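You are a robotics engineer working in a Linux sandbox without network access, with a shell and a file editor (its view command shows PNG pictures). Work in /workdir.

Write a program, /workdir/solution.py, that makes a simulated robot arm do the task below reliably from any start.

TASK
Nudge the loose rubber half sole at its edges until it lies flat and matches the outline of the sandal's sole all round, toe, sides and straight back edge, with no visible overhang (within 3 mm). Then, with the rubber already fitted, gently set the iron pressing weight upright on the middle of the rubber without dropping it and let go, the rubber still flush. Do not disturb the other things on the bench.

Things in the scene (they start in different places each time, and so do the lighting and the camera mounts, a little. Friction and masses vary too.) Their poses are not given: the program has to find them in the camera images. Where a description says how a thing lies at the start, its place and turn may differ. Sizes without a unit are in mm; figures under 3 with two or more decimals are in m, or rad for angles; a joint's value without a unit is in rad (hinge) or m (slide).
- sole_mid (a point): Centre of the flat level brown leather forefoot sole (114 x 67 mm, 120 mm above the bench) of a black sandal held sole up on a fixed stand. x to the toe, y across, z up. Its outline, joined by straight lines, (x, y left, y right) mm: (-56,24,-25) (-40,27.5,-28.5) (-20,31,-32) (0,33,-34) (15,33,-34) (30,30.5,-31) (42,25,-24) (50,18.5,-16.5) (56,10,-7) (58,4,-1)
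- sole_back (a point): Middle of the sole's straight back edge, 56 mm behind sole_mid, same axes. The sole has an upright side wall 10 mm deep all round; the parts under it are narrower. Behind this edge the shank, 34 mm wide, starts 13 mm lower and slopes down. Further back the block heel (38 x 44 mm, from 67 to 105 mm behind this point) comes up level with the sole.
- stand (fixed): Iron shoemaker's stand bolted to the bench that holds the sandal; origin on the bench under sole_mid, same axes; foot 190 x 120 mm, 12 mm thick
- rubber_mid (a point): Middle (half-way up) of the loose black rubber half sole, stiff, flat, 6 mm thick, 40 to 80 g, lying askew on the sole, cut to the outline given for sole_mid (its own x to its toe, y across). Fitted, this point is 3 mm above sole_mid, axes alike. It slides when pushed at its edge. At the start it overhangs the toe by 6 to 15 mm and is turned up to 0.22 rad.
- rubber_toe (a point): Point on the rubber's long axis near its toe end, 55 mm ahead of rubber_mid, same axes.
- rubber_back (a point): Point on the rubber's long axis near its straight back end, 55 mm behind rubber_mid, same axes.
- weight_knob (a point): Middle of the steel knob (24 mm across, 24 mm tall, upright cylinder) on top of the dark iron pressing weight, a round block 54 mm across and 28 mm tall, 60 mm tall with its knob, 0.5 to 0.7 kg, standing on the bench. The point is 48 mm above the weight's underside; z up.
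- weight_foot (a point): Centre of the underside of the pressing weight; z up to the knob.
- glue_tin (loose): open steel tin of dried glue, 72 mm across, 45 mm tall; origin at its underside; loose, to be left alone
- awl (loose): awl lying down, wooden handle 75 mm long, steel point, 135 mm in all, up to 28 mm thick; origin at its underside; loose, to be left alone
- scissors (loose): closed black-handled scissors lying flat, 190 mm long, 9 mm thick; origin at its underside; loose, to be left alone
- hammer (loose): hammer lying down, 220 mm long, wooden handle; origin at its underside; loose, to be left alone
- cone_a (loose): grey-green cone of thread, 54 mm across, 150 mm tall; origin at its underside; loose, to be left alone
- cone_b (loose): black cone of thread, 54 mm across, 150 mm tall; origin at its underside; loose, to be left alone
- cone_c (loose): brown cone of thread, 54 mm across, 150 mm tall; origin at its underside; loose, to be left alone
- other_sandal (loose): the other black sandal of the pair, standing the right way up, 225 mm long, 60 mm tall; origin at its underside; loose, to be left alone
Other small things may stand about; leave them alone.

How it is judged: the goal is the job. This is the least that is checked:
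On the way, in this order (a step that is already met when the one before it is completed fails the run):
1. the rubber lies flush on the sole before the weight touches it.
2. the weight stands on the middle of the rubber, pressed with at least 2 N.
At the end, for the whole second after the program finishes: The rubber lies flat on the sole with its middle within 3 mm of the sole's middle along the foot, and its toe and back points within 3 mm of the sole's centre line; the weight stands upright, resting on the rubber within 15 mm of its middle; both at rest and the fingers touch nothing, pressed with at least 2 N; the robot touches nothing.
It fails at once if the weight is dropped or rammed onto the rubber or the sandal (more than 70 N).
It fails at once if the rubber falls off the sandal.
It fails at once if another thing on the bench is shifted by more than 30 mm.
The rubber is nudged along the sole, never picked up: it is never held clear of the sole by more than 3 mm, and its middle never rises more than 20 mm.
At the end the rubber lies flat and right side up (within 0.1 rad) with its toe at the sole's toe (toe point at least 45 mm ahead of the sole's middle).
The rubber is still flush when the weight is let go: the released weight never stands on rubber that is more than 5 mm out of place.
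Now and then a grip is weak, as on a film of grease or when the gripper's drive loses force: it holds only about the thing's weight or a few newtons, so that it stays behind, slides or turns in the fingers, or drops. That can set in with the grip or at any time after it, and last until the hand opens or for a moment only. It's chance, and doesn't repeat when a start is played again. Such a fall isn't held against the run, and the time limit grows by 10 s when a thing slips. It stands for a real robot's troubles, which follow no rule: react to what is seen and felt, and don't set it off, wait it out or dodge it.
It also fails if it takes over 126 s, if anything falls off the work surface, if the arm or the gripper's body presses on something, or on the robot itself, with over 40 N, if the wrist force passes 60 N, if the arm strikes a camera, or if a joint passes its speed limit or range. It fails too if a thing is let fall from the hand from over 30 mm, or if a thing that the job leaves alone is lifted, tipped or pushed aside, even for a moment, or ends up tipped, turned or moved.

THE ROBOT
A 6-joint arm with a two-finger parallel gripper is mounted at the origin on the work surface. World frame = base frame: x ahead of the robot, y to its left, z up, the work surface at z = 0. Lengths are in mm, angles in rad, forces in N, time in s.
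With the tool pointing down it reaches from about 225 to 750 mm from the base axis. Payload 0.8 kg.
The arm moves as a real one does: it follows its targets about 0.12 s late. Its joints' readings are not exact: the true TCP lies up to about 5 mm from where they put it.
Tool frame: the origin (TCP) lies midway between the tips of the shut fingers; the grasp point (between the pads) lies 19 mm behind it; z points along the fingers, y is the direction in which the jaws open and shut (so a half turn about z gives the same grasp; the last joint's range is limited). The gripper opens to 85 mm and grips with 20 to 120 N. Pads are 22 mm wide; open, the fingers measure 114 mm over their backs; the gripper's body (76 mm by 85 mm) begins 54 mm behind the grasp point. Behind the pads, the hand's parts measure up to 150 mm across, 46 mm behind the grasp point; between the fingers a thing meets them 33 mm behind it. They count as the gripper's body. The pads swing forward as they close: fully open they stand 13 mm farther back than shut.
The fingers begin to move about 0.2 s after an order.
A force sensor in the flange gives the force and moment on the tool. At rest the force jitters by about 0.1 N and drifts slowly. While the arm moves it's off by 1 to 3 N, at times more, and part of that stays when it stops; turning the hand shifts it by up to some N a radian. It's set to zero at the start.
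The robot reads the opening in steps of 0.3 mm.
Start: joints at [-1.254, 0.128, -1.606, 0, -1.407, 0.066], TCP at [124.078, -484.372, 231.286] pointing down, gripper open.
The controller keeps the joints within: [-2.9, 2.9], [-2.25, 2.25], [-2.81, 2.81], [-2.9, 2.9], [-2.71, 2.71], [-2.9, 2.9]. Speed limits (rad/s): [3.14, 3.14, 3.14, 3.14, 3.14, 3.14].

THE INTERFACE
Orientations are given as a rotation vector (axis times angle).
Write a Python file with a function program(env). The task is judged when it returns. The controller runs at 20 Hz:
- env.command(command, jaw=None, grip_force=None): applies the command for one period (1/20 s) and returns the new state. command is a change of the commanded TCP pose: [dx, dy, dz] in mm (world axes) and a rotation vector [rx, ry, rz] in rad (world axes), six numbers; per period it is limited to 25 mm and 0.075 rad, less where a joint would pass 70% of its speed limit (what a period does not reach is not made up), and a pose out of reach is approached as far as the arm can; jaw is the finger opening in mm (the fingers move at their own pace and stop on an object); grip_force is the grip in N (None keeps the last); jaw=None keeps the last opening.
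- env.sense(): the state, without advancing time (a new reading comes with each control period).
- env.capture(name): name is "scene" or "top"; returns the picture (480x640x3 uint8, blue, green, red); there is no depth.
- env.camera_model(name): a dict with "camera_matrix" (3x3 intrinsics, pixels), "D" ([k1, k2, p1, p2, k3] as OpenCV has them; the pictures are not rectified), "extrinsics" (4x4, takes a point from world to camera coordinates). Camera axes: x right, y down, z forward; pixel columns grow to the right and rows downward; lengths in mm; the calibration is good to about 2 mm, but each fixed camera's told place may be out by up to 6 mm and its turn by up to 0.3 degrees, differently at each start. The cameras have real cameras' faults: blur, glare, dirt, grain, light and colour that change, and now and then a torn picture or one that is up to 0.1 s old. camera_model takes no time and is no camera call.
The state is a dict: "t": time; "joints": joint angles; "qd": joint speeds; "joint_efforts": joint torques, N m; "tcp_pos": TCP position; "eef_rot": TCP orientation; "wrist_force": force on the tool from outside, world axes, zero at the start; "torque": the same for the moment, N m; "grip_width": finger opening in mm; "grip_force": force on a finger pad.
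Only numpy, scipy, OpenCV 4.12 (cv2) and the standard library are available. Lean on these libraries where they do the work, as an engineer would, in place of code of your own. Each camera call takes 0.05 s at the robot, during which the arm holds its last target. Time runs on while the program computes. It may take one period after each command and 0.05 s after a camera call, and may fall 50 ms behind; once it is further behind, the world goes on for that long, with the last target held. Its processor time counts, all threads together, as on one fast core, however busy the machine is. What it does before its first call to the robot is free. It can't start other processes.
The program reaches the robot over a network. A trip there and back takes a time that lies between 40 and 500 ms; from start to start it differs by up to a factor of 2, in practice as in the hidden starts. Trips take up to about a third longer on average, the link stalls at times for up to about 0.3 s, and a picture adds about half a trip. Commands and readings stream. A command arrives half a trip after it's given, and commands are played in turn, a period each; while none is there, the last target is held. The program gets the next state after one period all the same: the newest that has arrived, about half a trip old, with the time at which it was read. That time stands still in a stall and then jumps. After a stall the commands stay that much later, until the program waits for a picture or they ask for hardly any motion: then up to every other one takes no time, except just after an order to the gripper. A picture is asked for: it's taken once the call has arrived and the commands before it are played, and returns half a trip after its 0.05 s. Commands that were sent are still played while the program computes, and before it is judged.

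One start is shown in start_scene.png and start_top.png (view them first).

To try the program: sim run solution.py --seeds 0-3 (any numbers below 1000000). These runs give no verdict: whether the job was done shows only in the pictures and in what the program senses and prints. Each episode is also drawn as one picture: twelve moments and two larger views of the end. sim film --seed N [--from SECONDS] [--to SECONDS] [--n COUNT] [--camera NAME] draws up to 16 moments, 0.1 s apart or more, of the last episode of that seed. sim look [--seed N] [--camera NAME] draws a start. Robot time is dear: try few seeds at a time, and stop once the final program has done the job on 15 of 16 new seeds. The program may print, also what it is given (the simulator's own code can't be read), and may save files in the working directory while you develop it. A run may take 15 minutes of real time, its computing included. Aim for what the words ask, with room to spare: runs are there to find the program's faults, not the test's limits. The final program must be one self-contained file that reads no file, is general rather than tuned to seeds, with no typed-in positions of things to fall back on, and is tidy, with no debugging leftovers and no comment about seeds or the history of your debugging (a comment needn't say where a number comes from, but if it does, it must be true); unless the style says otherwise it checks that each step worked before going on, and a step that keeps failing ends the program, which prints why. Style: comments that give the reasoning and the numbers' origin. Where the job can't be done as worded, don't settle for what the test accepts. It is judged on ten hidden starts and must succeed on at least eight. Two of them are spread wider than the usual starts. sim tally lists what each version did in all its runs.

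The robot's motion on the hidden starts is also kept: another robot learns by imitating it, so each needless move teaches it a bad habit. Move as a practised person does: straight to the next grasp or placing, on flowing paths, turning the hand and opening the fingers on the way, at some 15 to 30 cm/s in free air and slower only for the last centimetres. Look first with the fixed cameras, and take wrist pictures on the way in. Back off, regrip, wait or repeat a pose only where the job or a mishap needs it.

View /workdir/start_scene.png

View /workdir/start_top.png

```bash
cd /workdir; ls -la; sim --help; sim run --help; sim look --help; sim film --help; nproc; python3 -V
```

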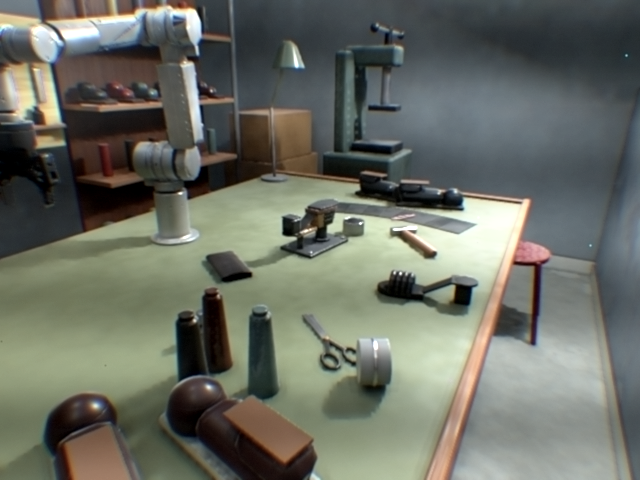

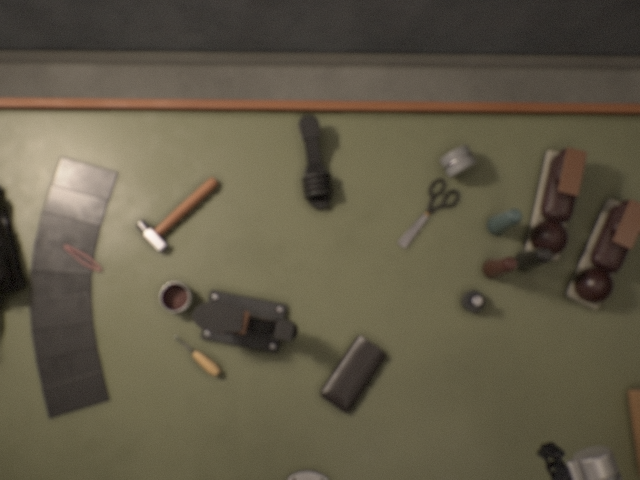

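```text
total 744
drwxr-xr-x  3 agent agent   4096 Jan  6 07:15 .
drwxr-xr-x 23 root  root    4096 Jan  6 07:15 ..
drwxr-xr-x  2 agent agent   4096 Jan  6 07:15 pics
-rw-r--r--  1 agent agent 374898 Jan  1  1970 start_scene.png
-rw-r--r--  1 agent agent 370336 Jan  1  1970 start_top.png
usage: sim [-h] {run,look,film,tally} ...

positional arguments:
  {run,look,film,tally}

options:
  -h, --help            show this help message and exit
usage: sim run [-h] [--seeds SEEDS] [--film] program

positional arguments:
  program

options:
  -h, --help     show this help message and exit
  --seeds SEEDS
  --film
usage: sim look [-h] [--seed SEED] [--camera CAMERA]

options:
  -h, --help       show this help message and exit
  --seed SEED
  --camera CAMERA
usage: sim film [-h] [--seed SEED] [--from START] [--to STOP] [--n N]
                [--camera CAMERA]

options:
  -h, --help       show this help message and exit
  --seed SEED
  --from START
  --to STOP
  --n N
  --camera CAMERA
4
Python 3.13.15
```

```bash
cd /workdir; mkdir -p d; cat > probe0.py <<'E'
import numpy as np, cv2, pickle, time, os
def program(env):
    s=env.sense(); print(s)
    out={'s':s}
    for n in ('top','scene'):
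        m=env.camera_model(n); print(n,m); out[n+'_m']=m
        ims=[]
        for i in range(4):
            ims.append(env.capture(n)); print(env.sense()['t'])
        out[n]=ims
    k=len(os.listdir('d'))
    pickle.dump(out,open(f'd/c{k}.pk','wb'))
    print('saved',k)
E
sim run probe0.py --seeds 0; ls d pics; sim look --seed 1; ls pics
```

```text
seed 0: ran (5.3 s)
  peaks (forces smoothed over 0.04 s; joint_speed as a share of its limit): {'wrist_N': 0.01, 'joint_speed': 0.0}
  printed:
    {'t': 0.0, 'joints': array([-1.25430596e+00,  1.28226656e-01, -1.60729957e+00,  1.39990649e-04,
           -1.40699015e+00,  6.58850794e-02]), 'qd': array([ 2.01875727e-03, -1.34311871e-03, -3.88548870e-03, -1.58285659e-03,
           -3.20334249e-03,  9.34037471e-05]), 'joint_efforts': array([ 3.00019529e-03, -1.77779345e+01,  1.27020711e+01, -5.12973202e-01,
           -1.31717789e-02,  1.81909023e-03]), 'tcp_pos': array([ 124.00974452, -484.03844009,  230.86000389]), 'eef_rot': array([-2.48132123e+00,  1.92579329e+00,  1.08050329e-03]), 'wrist_force': array([0., 0., 0.]), 'torque': array([-8.95985228e-05, -1.26067984e-03,  7.62598346e-04]), 'grip_force': 0.0, 'grip_width': 85.26}
    top {'camera_matrix': array([[614.53333333,   0.        , 326.03333333],
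           [  0.        , 614.53333333, 254.43333333],
           [  0.        ,   0.        ,   1.        ]]), 'D': array([-0.0057,  0.    ,  0.    ,  0.    ,  0.    ]), 'extrinsics': array([[-7.33724551e-03, -9.99972331e-01,  1.22558707e-03,
            -5.35232245e+01],
           [-9.93273075e-01,  7.14643921e-03, -1.15574765e-01,
             5.79673039e+02],
           [ 1.15562808e-01, -2.06534306e-03, -9.93298028e-01,
             1.44032899e+03],
           [ 0.00000000e+00,  0.00000000e+00,  0.00000000e+00,
             1.00000000e+00]])}
    0.3417
    0.8667
    1.3333
    1.85
    scene {'camera_matrix': array([[436.02666667,   0.        , 319.5       ],
           [  0.        , 436.02666667, 239.5       ],
           [  0.        ,   0.        ,   1.        ]]), 'D': array([-0.05,  0.06,  0.  ,  0.  ,  0.  ]), 'extrinsics': array([[ 8.91077744e-01,  4.53849592e-01,  1.00132609e-03,
            -4.80437372e+02],
           [ 1.72523322e-01, -3.36685965e-01, -9.25677192e-01,
            -2.60243197e+01],
           [-4.19781084e-01,  8.25023096e-01, -3.78313009e-01,
             1.38533868e+03],
           [ 0.00000000e+00,  0.00000000e+00,  0.00000000e+00,
             1.00000000e+00]])}
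    2.3417
    2.875
    3.325
    3.8417
    saved 0
1 run
d:
c0.pk

pics:
picture: /workdir/pics/look_1.png
look_1.png
```

```bash
cd /workdir; sed -i 's/print(s)//; s/print(n,m); //; s/; print(env.sense()\[.t.\])//' probe0.py; sim run probe0.py --seeds 1-11 | grep -E "seed|saved"; cat > v.py <<'E'
import pickle,cv2,numpy as np
T=[];S=[]
for k in range(12):
    o=pickle.load(open(f'd/c{k}.pk','rb'))
    T.append(o['top'][0]);S.append(o['scene'][0])
    for n in('top','scene'):
        E=o[n+'_m']['extrinsics'];print(k,n,np.round(-E[:3,:3].T@E[:3,3]),o[n+'_m']['camera_matrix'][0,0],end='  ')
    print()
g=lambda L:np.vstack([np.hstack(L[i:i+3]) for i in range(0,12,3)])
cv2.imwrite('pics/T.png',g(T));cv2.imwrite('pics/S.png',g(S))
E
python3 v.py
```

View /workdir/pics/T.png

View /workdir/pics/S.png

```text
seed 1: ran (5.0 s, 0.17 s of it while the program computed)
    saved 1
seed 2: ran (4.82 s, 0.15 s of it while the program computed)
    saved 4
seed 3: ran (4.68 s, 0.15 s of it while the program computed)
    saved 3
seed 4: ran (4.28 s)
    saved 2
seed 5: ran (6.0 s, 0.06 s of it while the program computed)
    saved 5
seed 6: ran (5.76 s, 0.17 s of it while the program computed)
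    saved 7
seed 7: ran (5.46 s, 0.13 s of it while the program computed)
    saved 6
seed 8: ran (5.07 s)
    saved 8
seed 9: ran (5.77 s)
    saved 10
seed 10: ran (4.18 s)
    saved 9
seed 11: ran (5.97 s)
    saved 11
0 top [ 409.  -55. 1498.] 614.5333333333333  0 scene [1014. -934.  500.] 436.02666666666664  
1 top [ 391.  -44. 1519.] 614.5333333333333  1 scene [1017. -955.  462.] 436.02666666666664  
2 top [ 392.  -57. 1522.] 614.5333333333333  2 scene [1030. -918.  487.] 436.02666666666664  
3 top [ 416.  -44. 1525.] 614.5333333333333  3 scene [1033. -943.  488.] 436.02666666666664  
4 top [ 403.  -27. 1524.] 614.5333333333333  4 scene [1033. -927.  486.] 436.02666666666664  
5 top [ 401.  -32. 1510.] 614.5333333333333  5 scene [1020. -946.  486.] 436.02666666666664  
6 top [ 388.  -54. 1503.] 614.5333333333333  6 scene [1008. -951.  461.] 436.02666666666664  
7 top [ 429.  -58. 1512.] 614.5333333333333  7 scene [1016. -939.  493.] 436.02666666666664  
8 top [ 423.  -36. 1515.] 614.5333333333333  8 scene [1047. -934.  461.] 436.02666666666664  
9 top [ 428.  -54. 1529.] 614.5333333333333  9 scene [1017. -929.  485.] 436.02666666666664  
10 top [ 402.  -45. 1523.] 614.5333333333333  10 scene [1022. -927.  473.] 436.02666666666664  
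11 top [ 398.  -52. 1529.] 614.5333333333333  11 scene [1009. -917.  486.] 436.02666666666664
```

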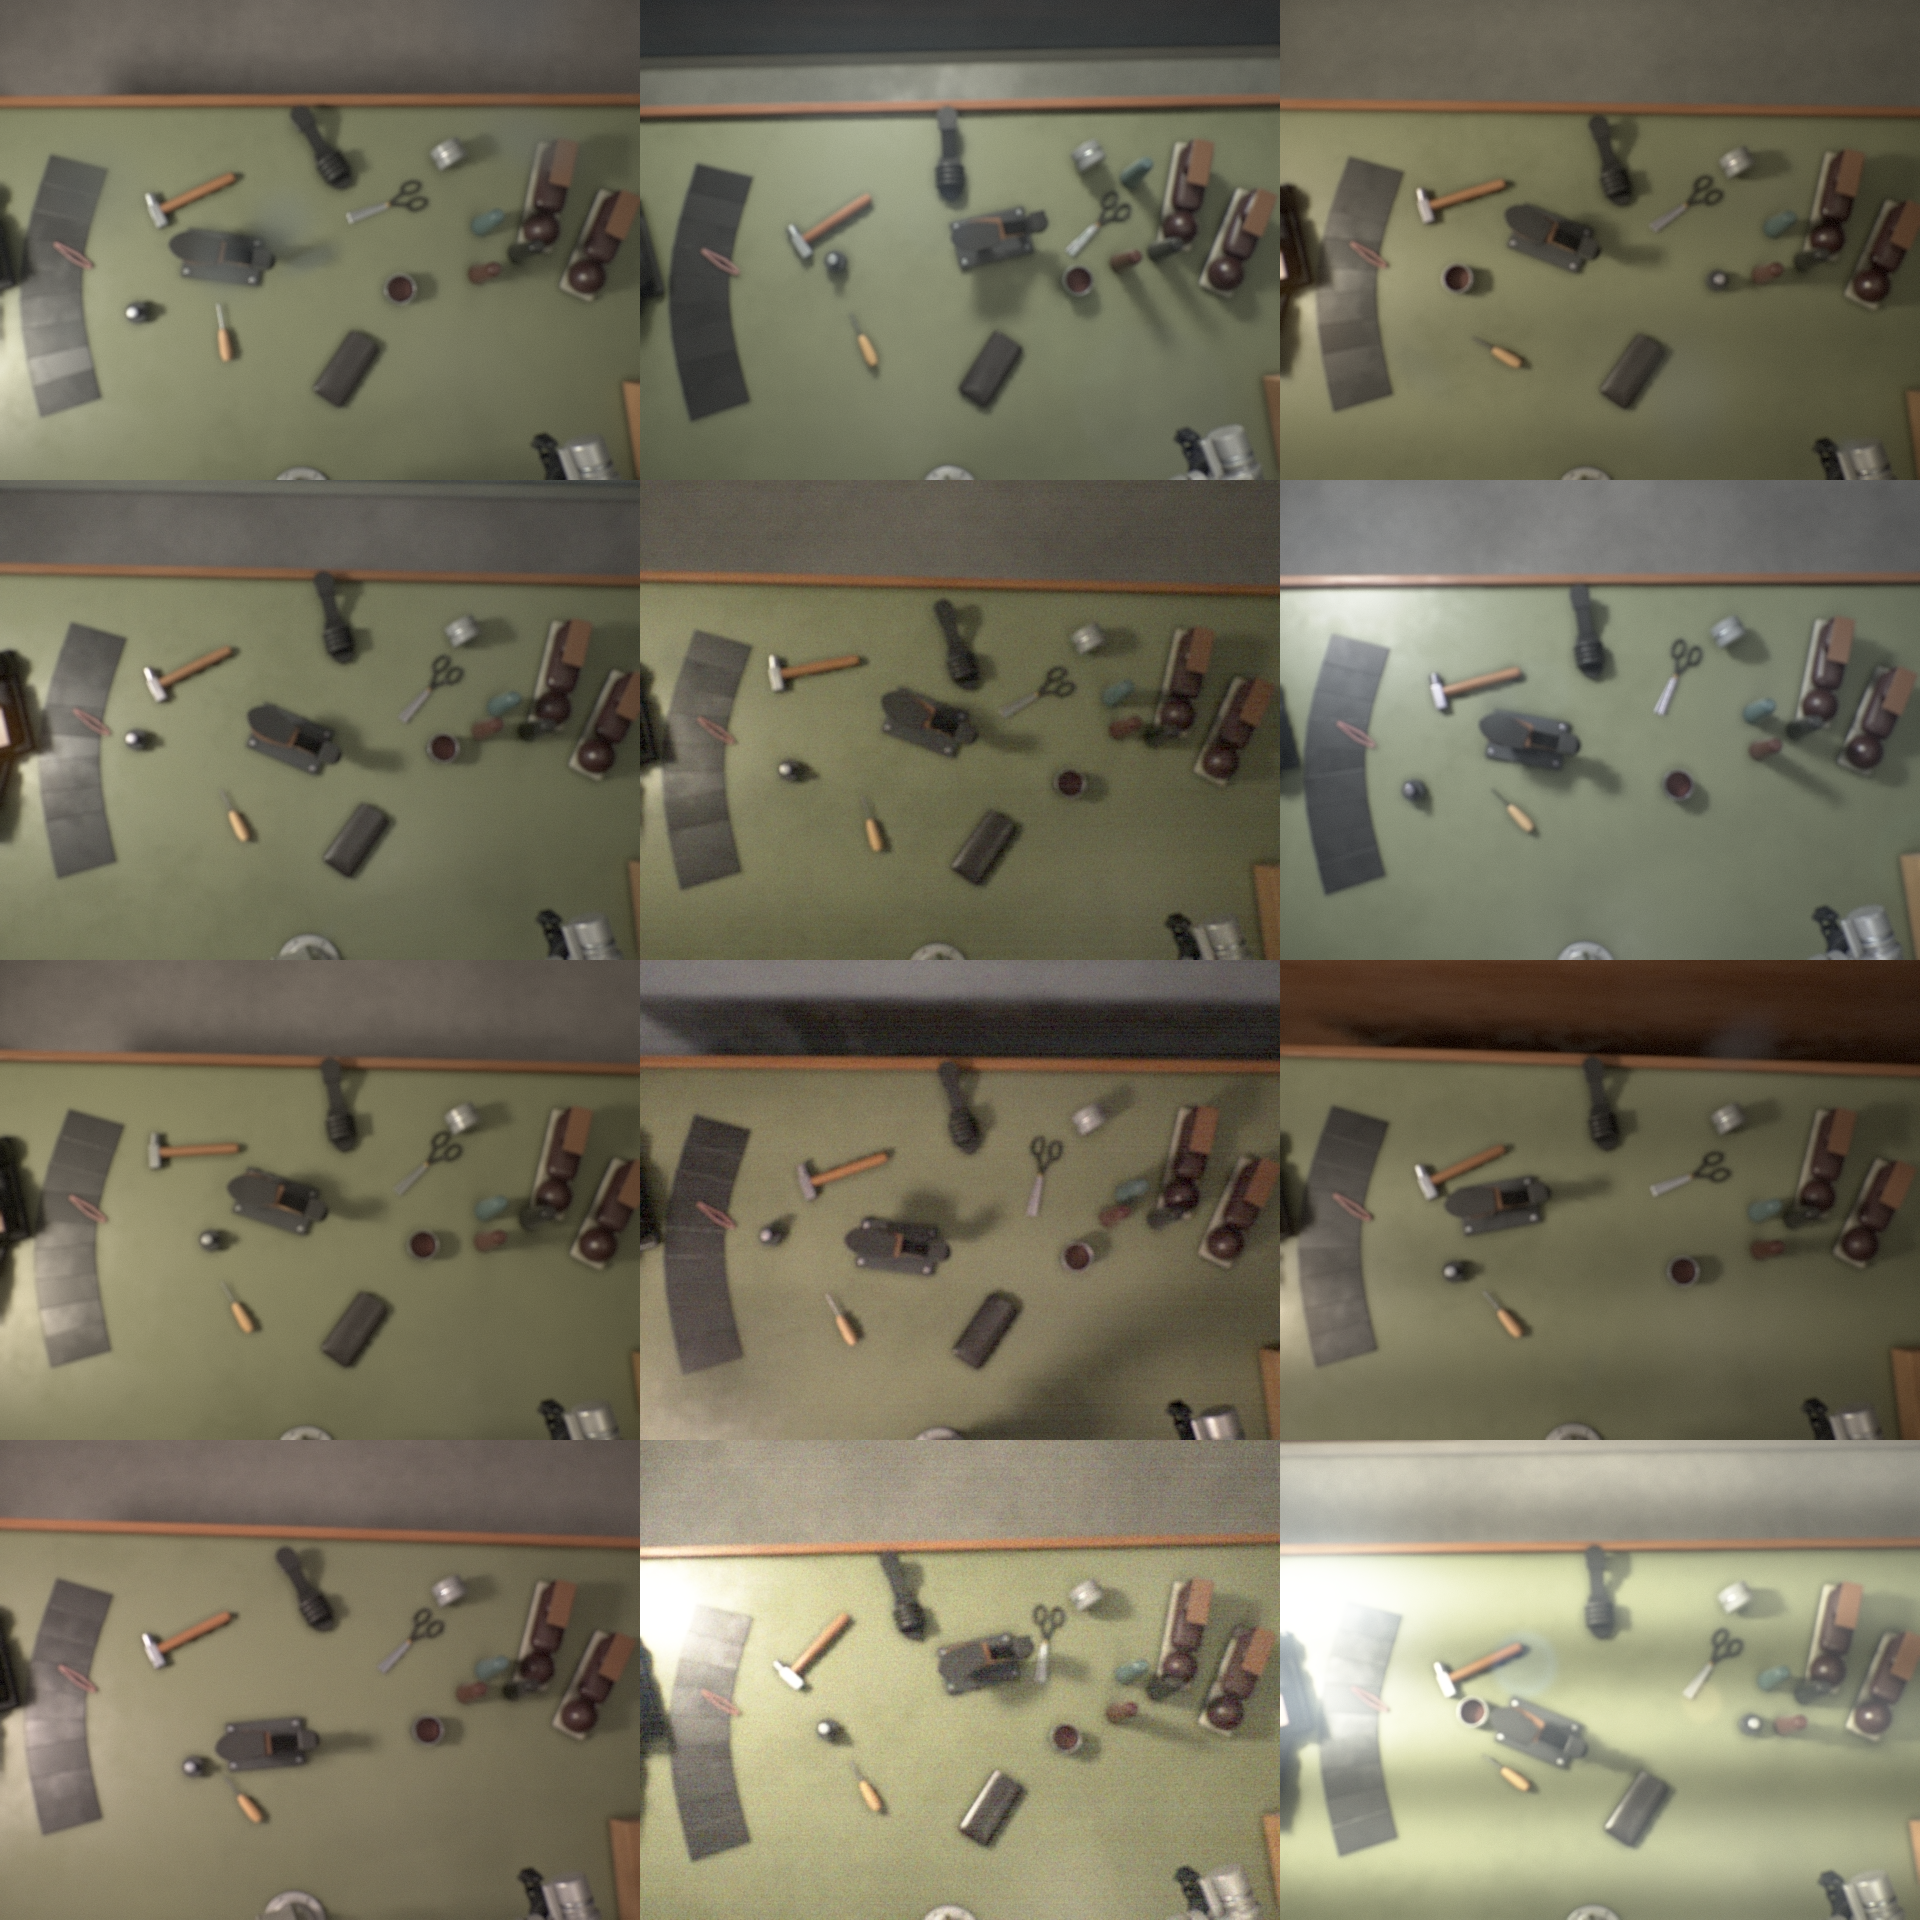

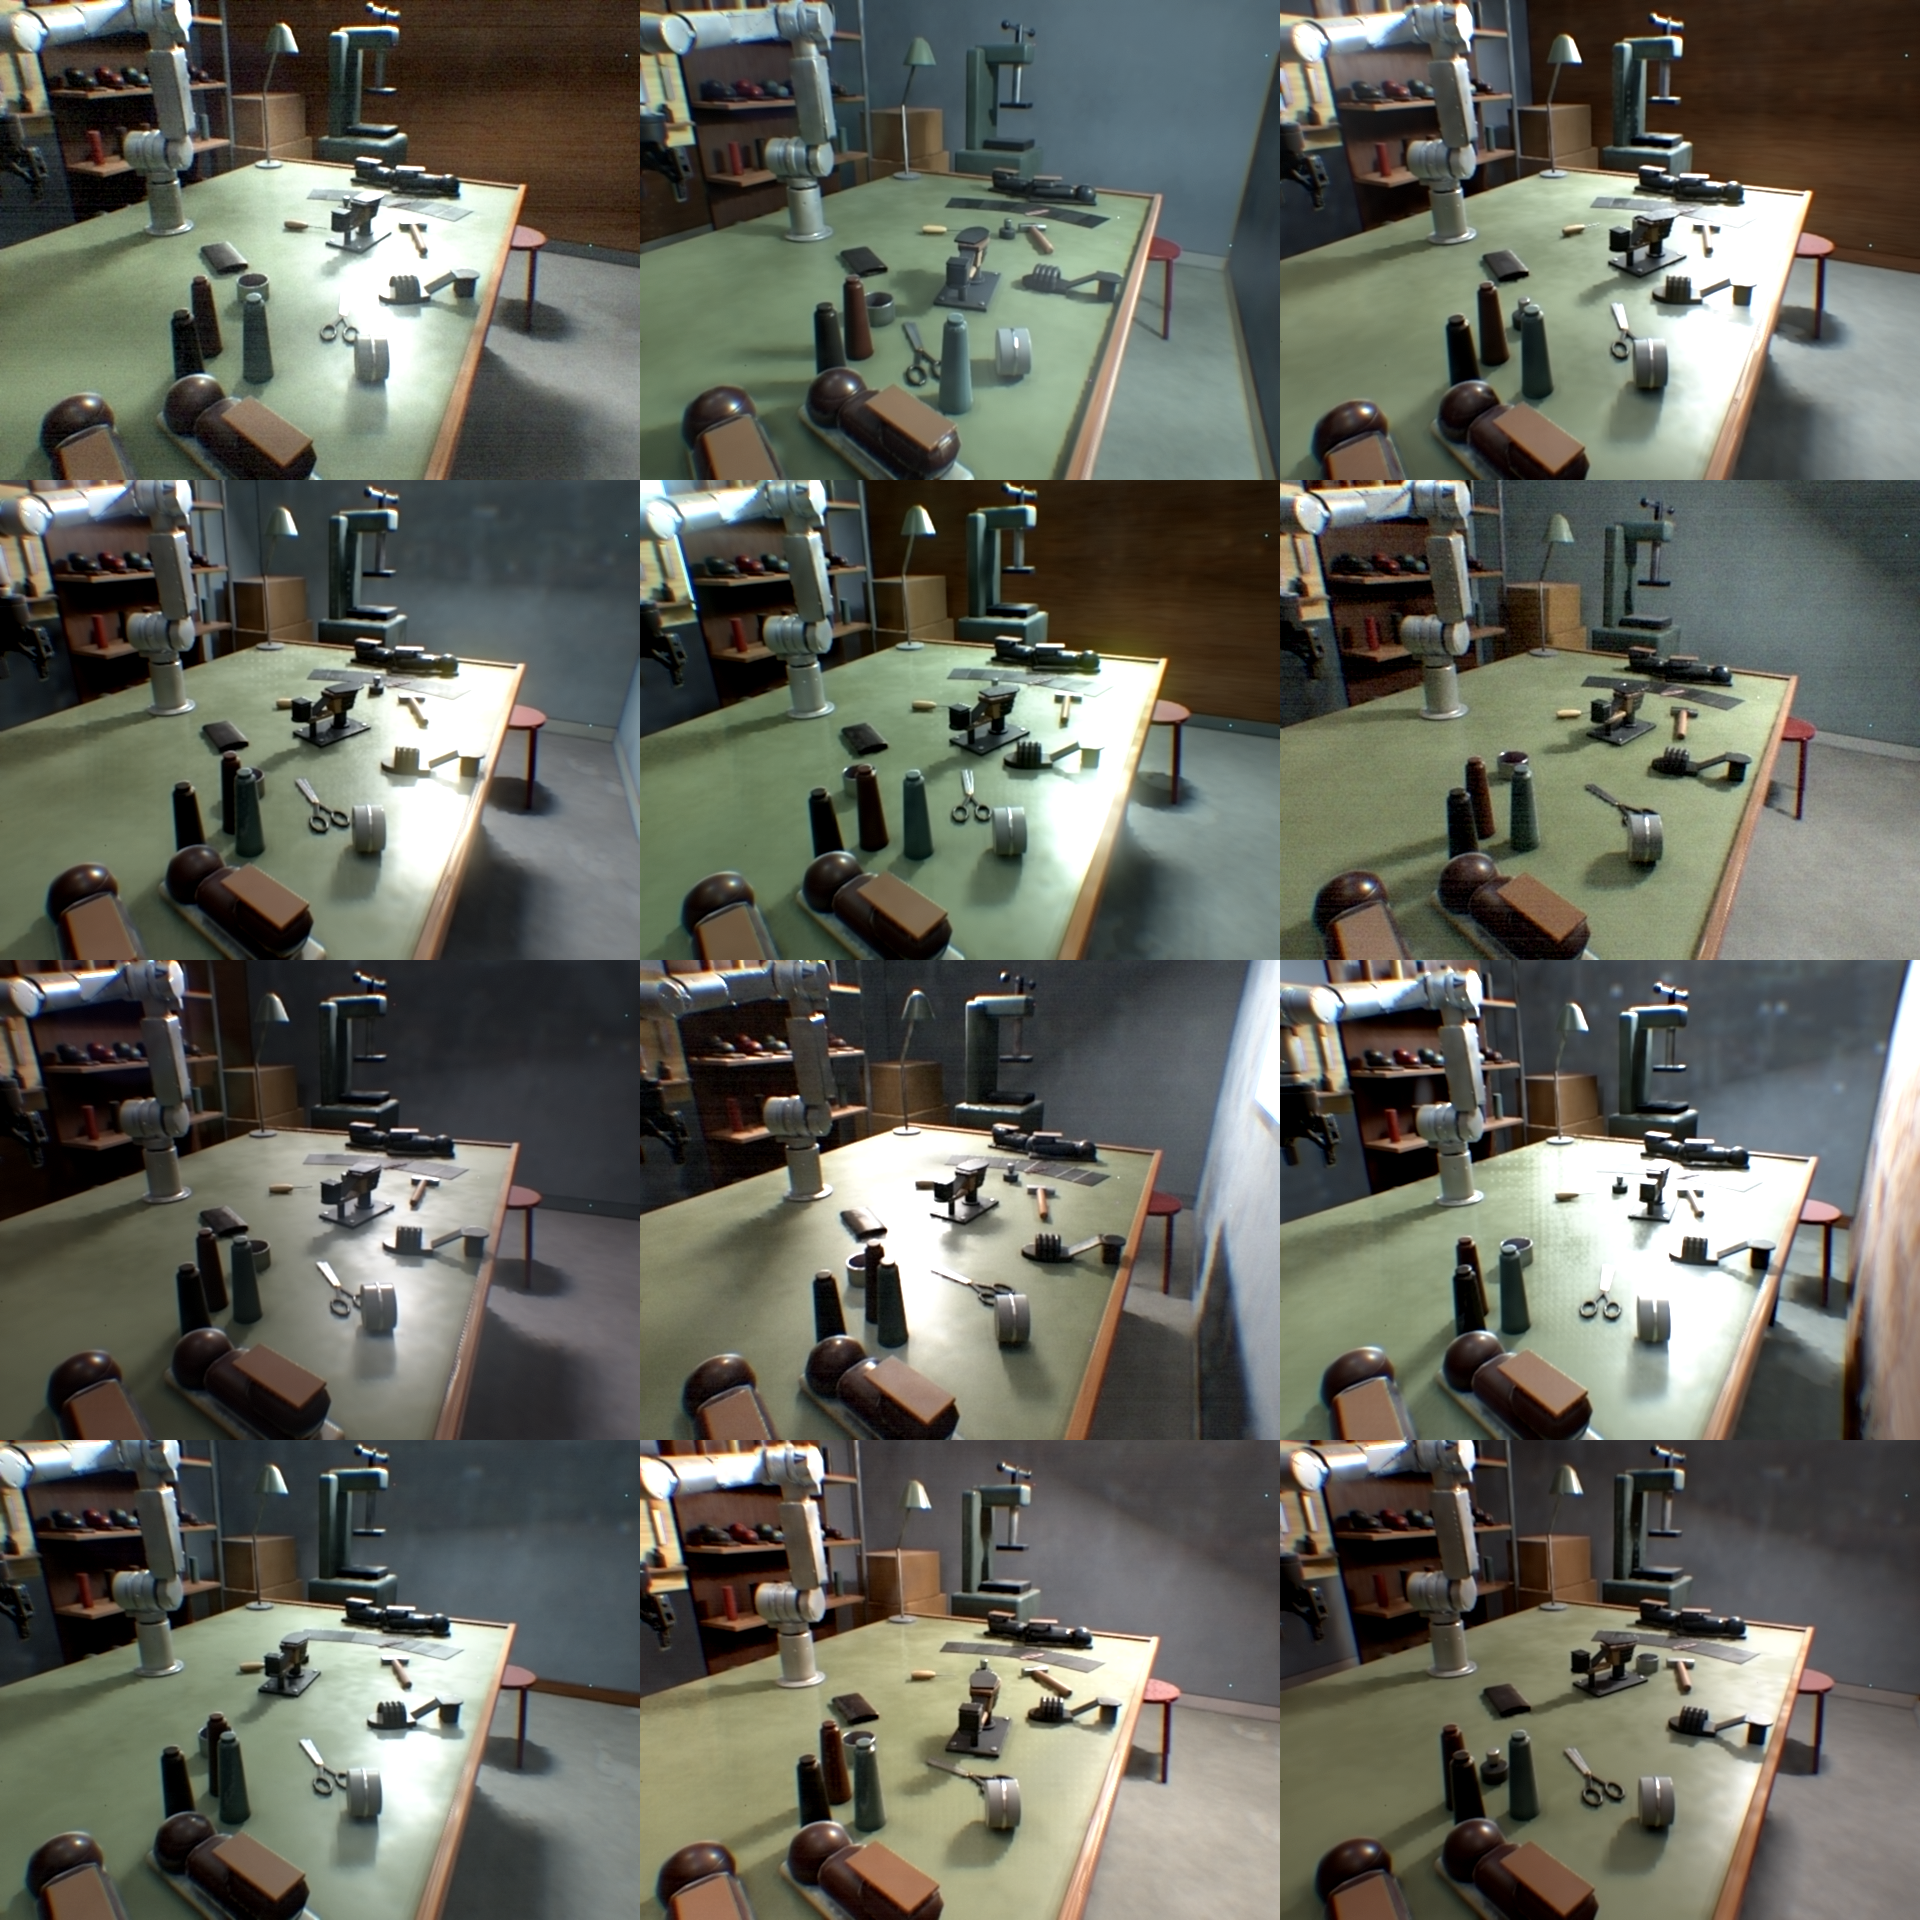

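```bash
cd /workdir; cat > v2.py <<'E'
import pickle,cv2,numpy as np
C=[(222,255),(357,238),(272,236),(293,258),(288,240),(250,258),(278,240),(257,283),(218,243),(267,303),(345,220),(257,292)]
W=[(137,311),(195,262),(438,279),(137,259),(151,290),(133,309),(211,280),(130,274),(175,311),(195,326),(188,289),(472,283)]
SC=[(358,222),(328,268),(365,240),(330,232),(345,238),(342,232),(355,232),(325,228),(372,232),(290,228),(342,272),(328,222)]
T=[];U=[];V=[]
for k in range(12):
    o=pickle.load(open(f'd/c{k}.pk','rb'))
    im=np.mean(o['top'],0)
    def cr(im,c,w,h,s):
        a=im[c[1]-h:c[1]+h,c[0]-w:c[0]+w]; a=np.clip(a/np.percentile(a,99.5),0,1)**.8*255
        return cv2.resize(a.astype(np.uint8),None,fx=s,fy=s,interpolation=cv2.INTER_CUBIC)
    T.append(cr(im,C[k],64,48,5));U.append(cr(im,W[k],25,25,8));V.append(cr(np.mean(o['scene'],0),SC[k],53,40,6))
g=lambda L,n=3:np.vstack([np.hstack(L[i:i+n]) for i in range(0,12,n)])
cv2.imwrite('pics/T.png',g(T));cv2.imwrite('pics/W.png',g(U,4));cv2.imwrite('pics/S.png',g(V))
E
python3 v2.py
```

View /workdir/pics/T.png

View /workdir/pics/W.png

View /workdir/pics/S.png

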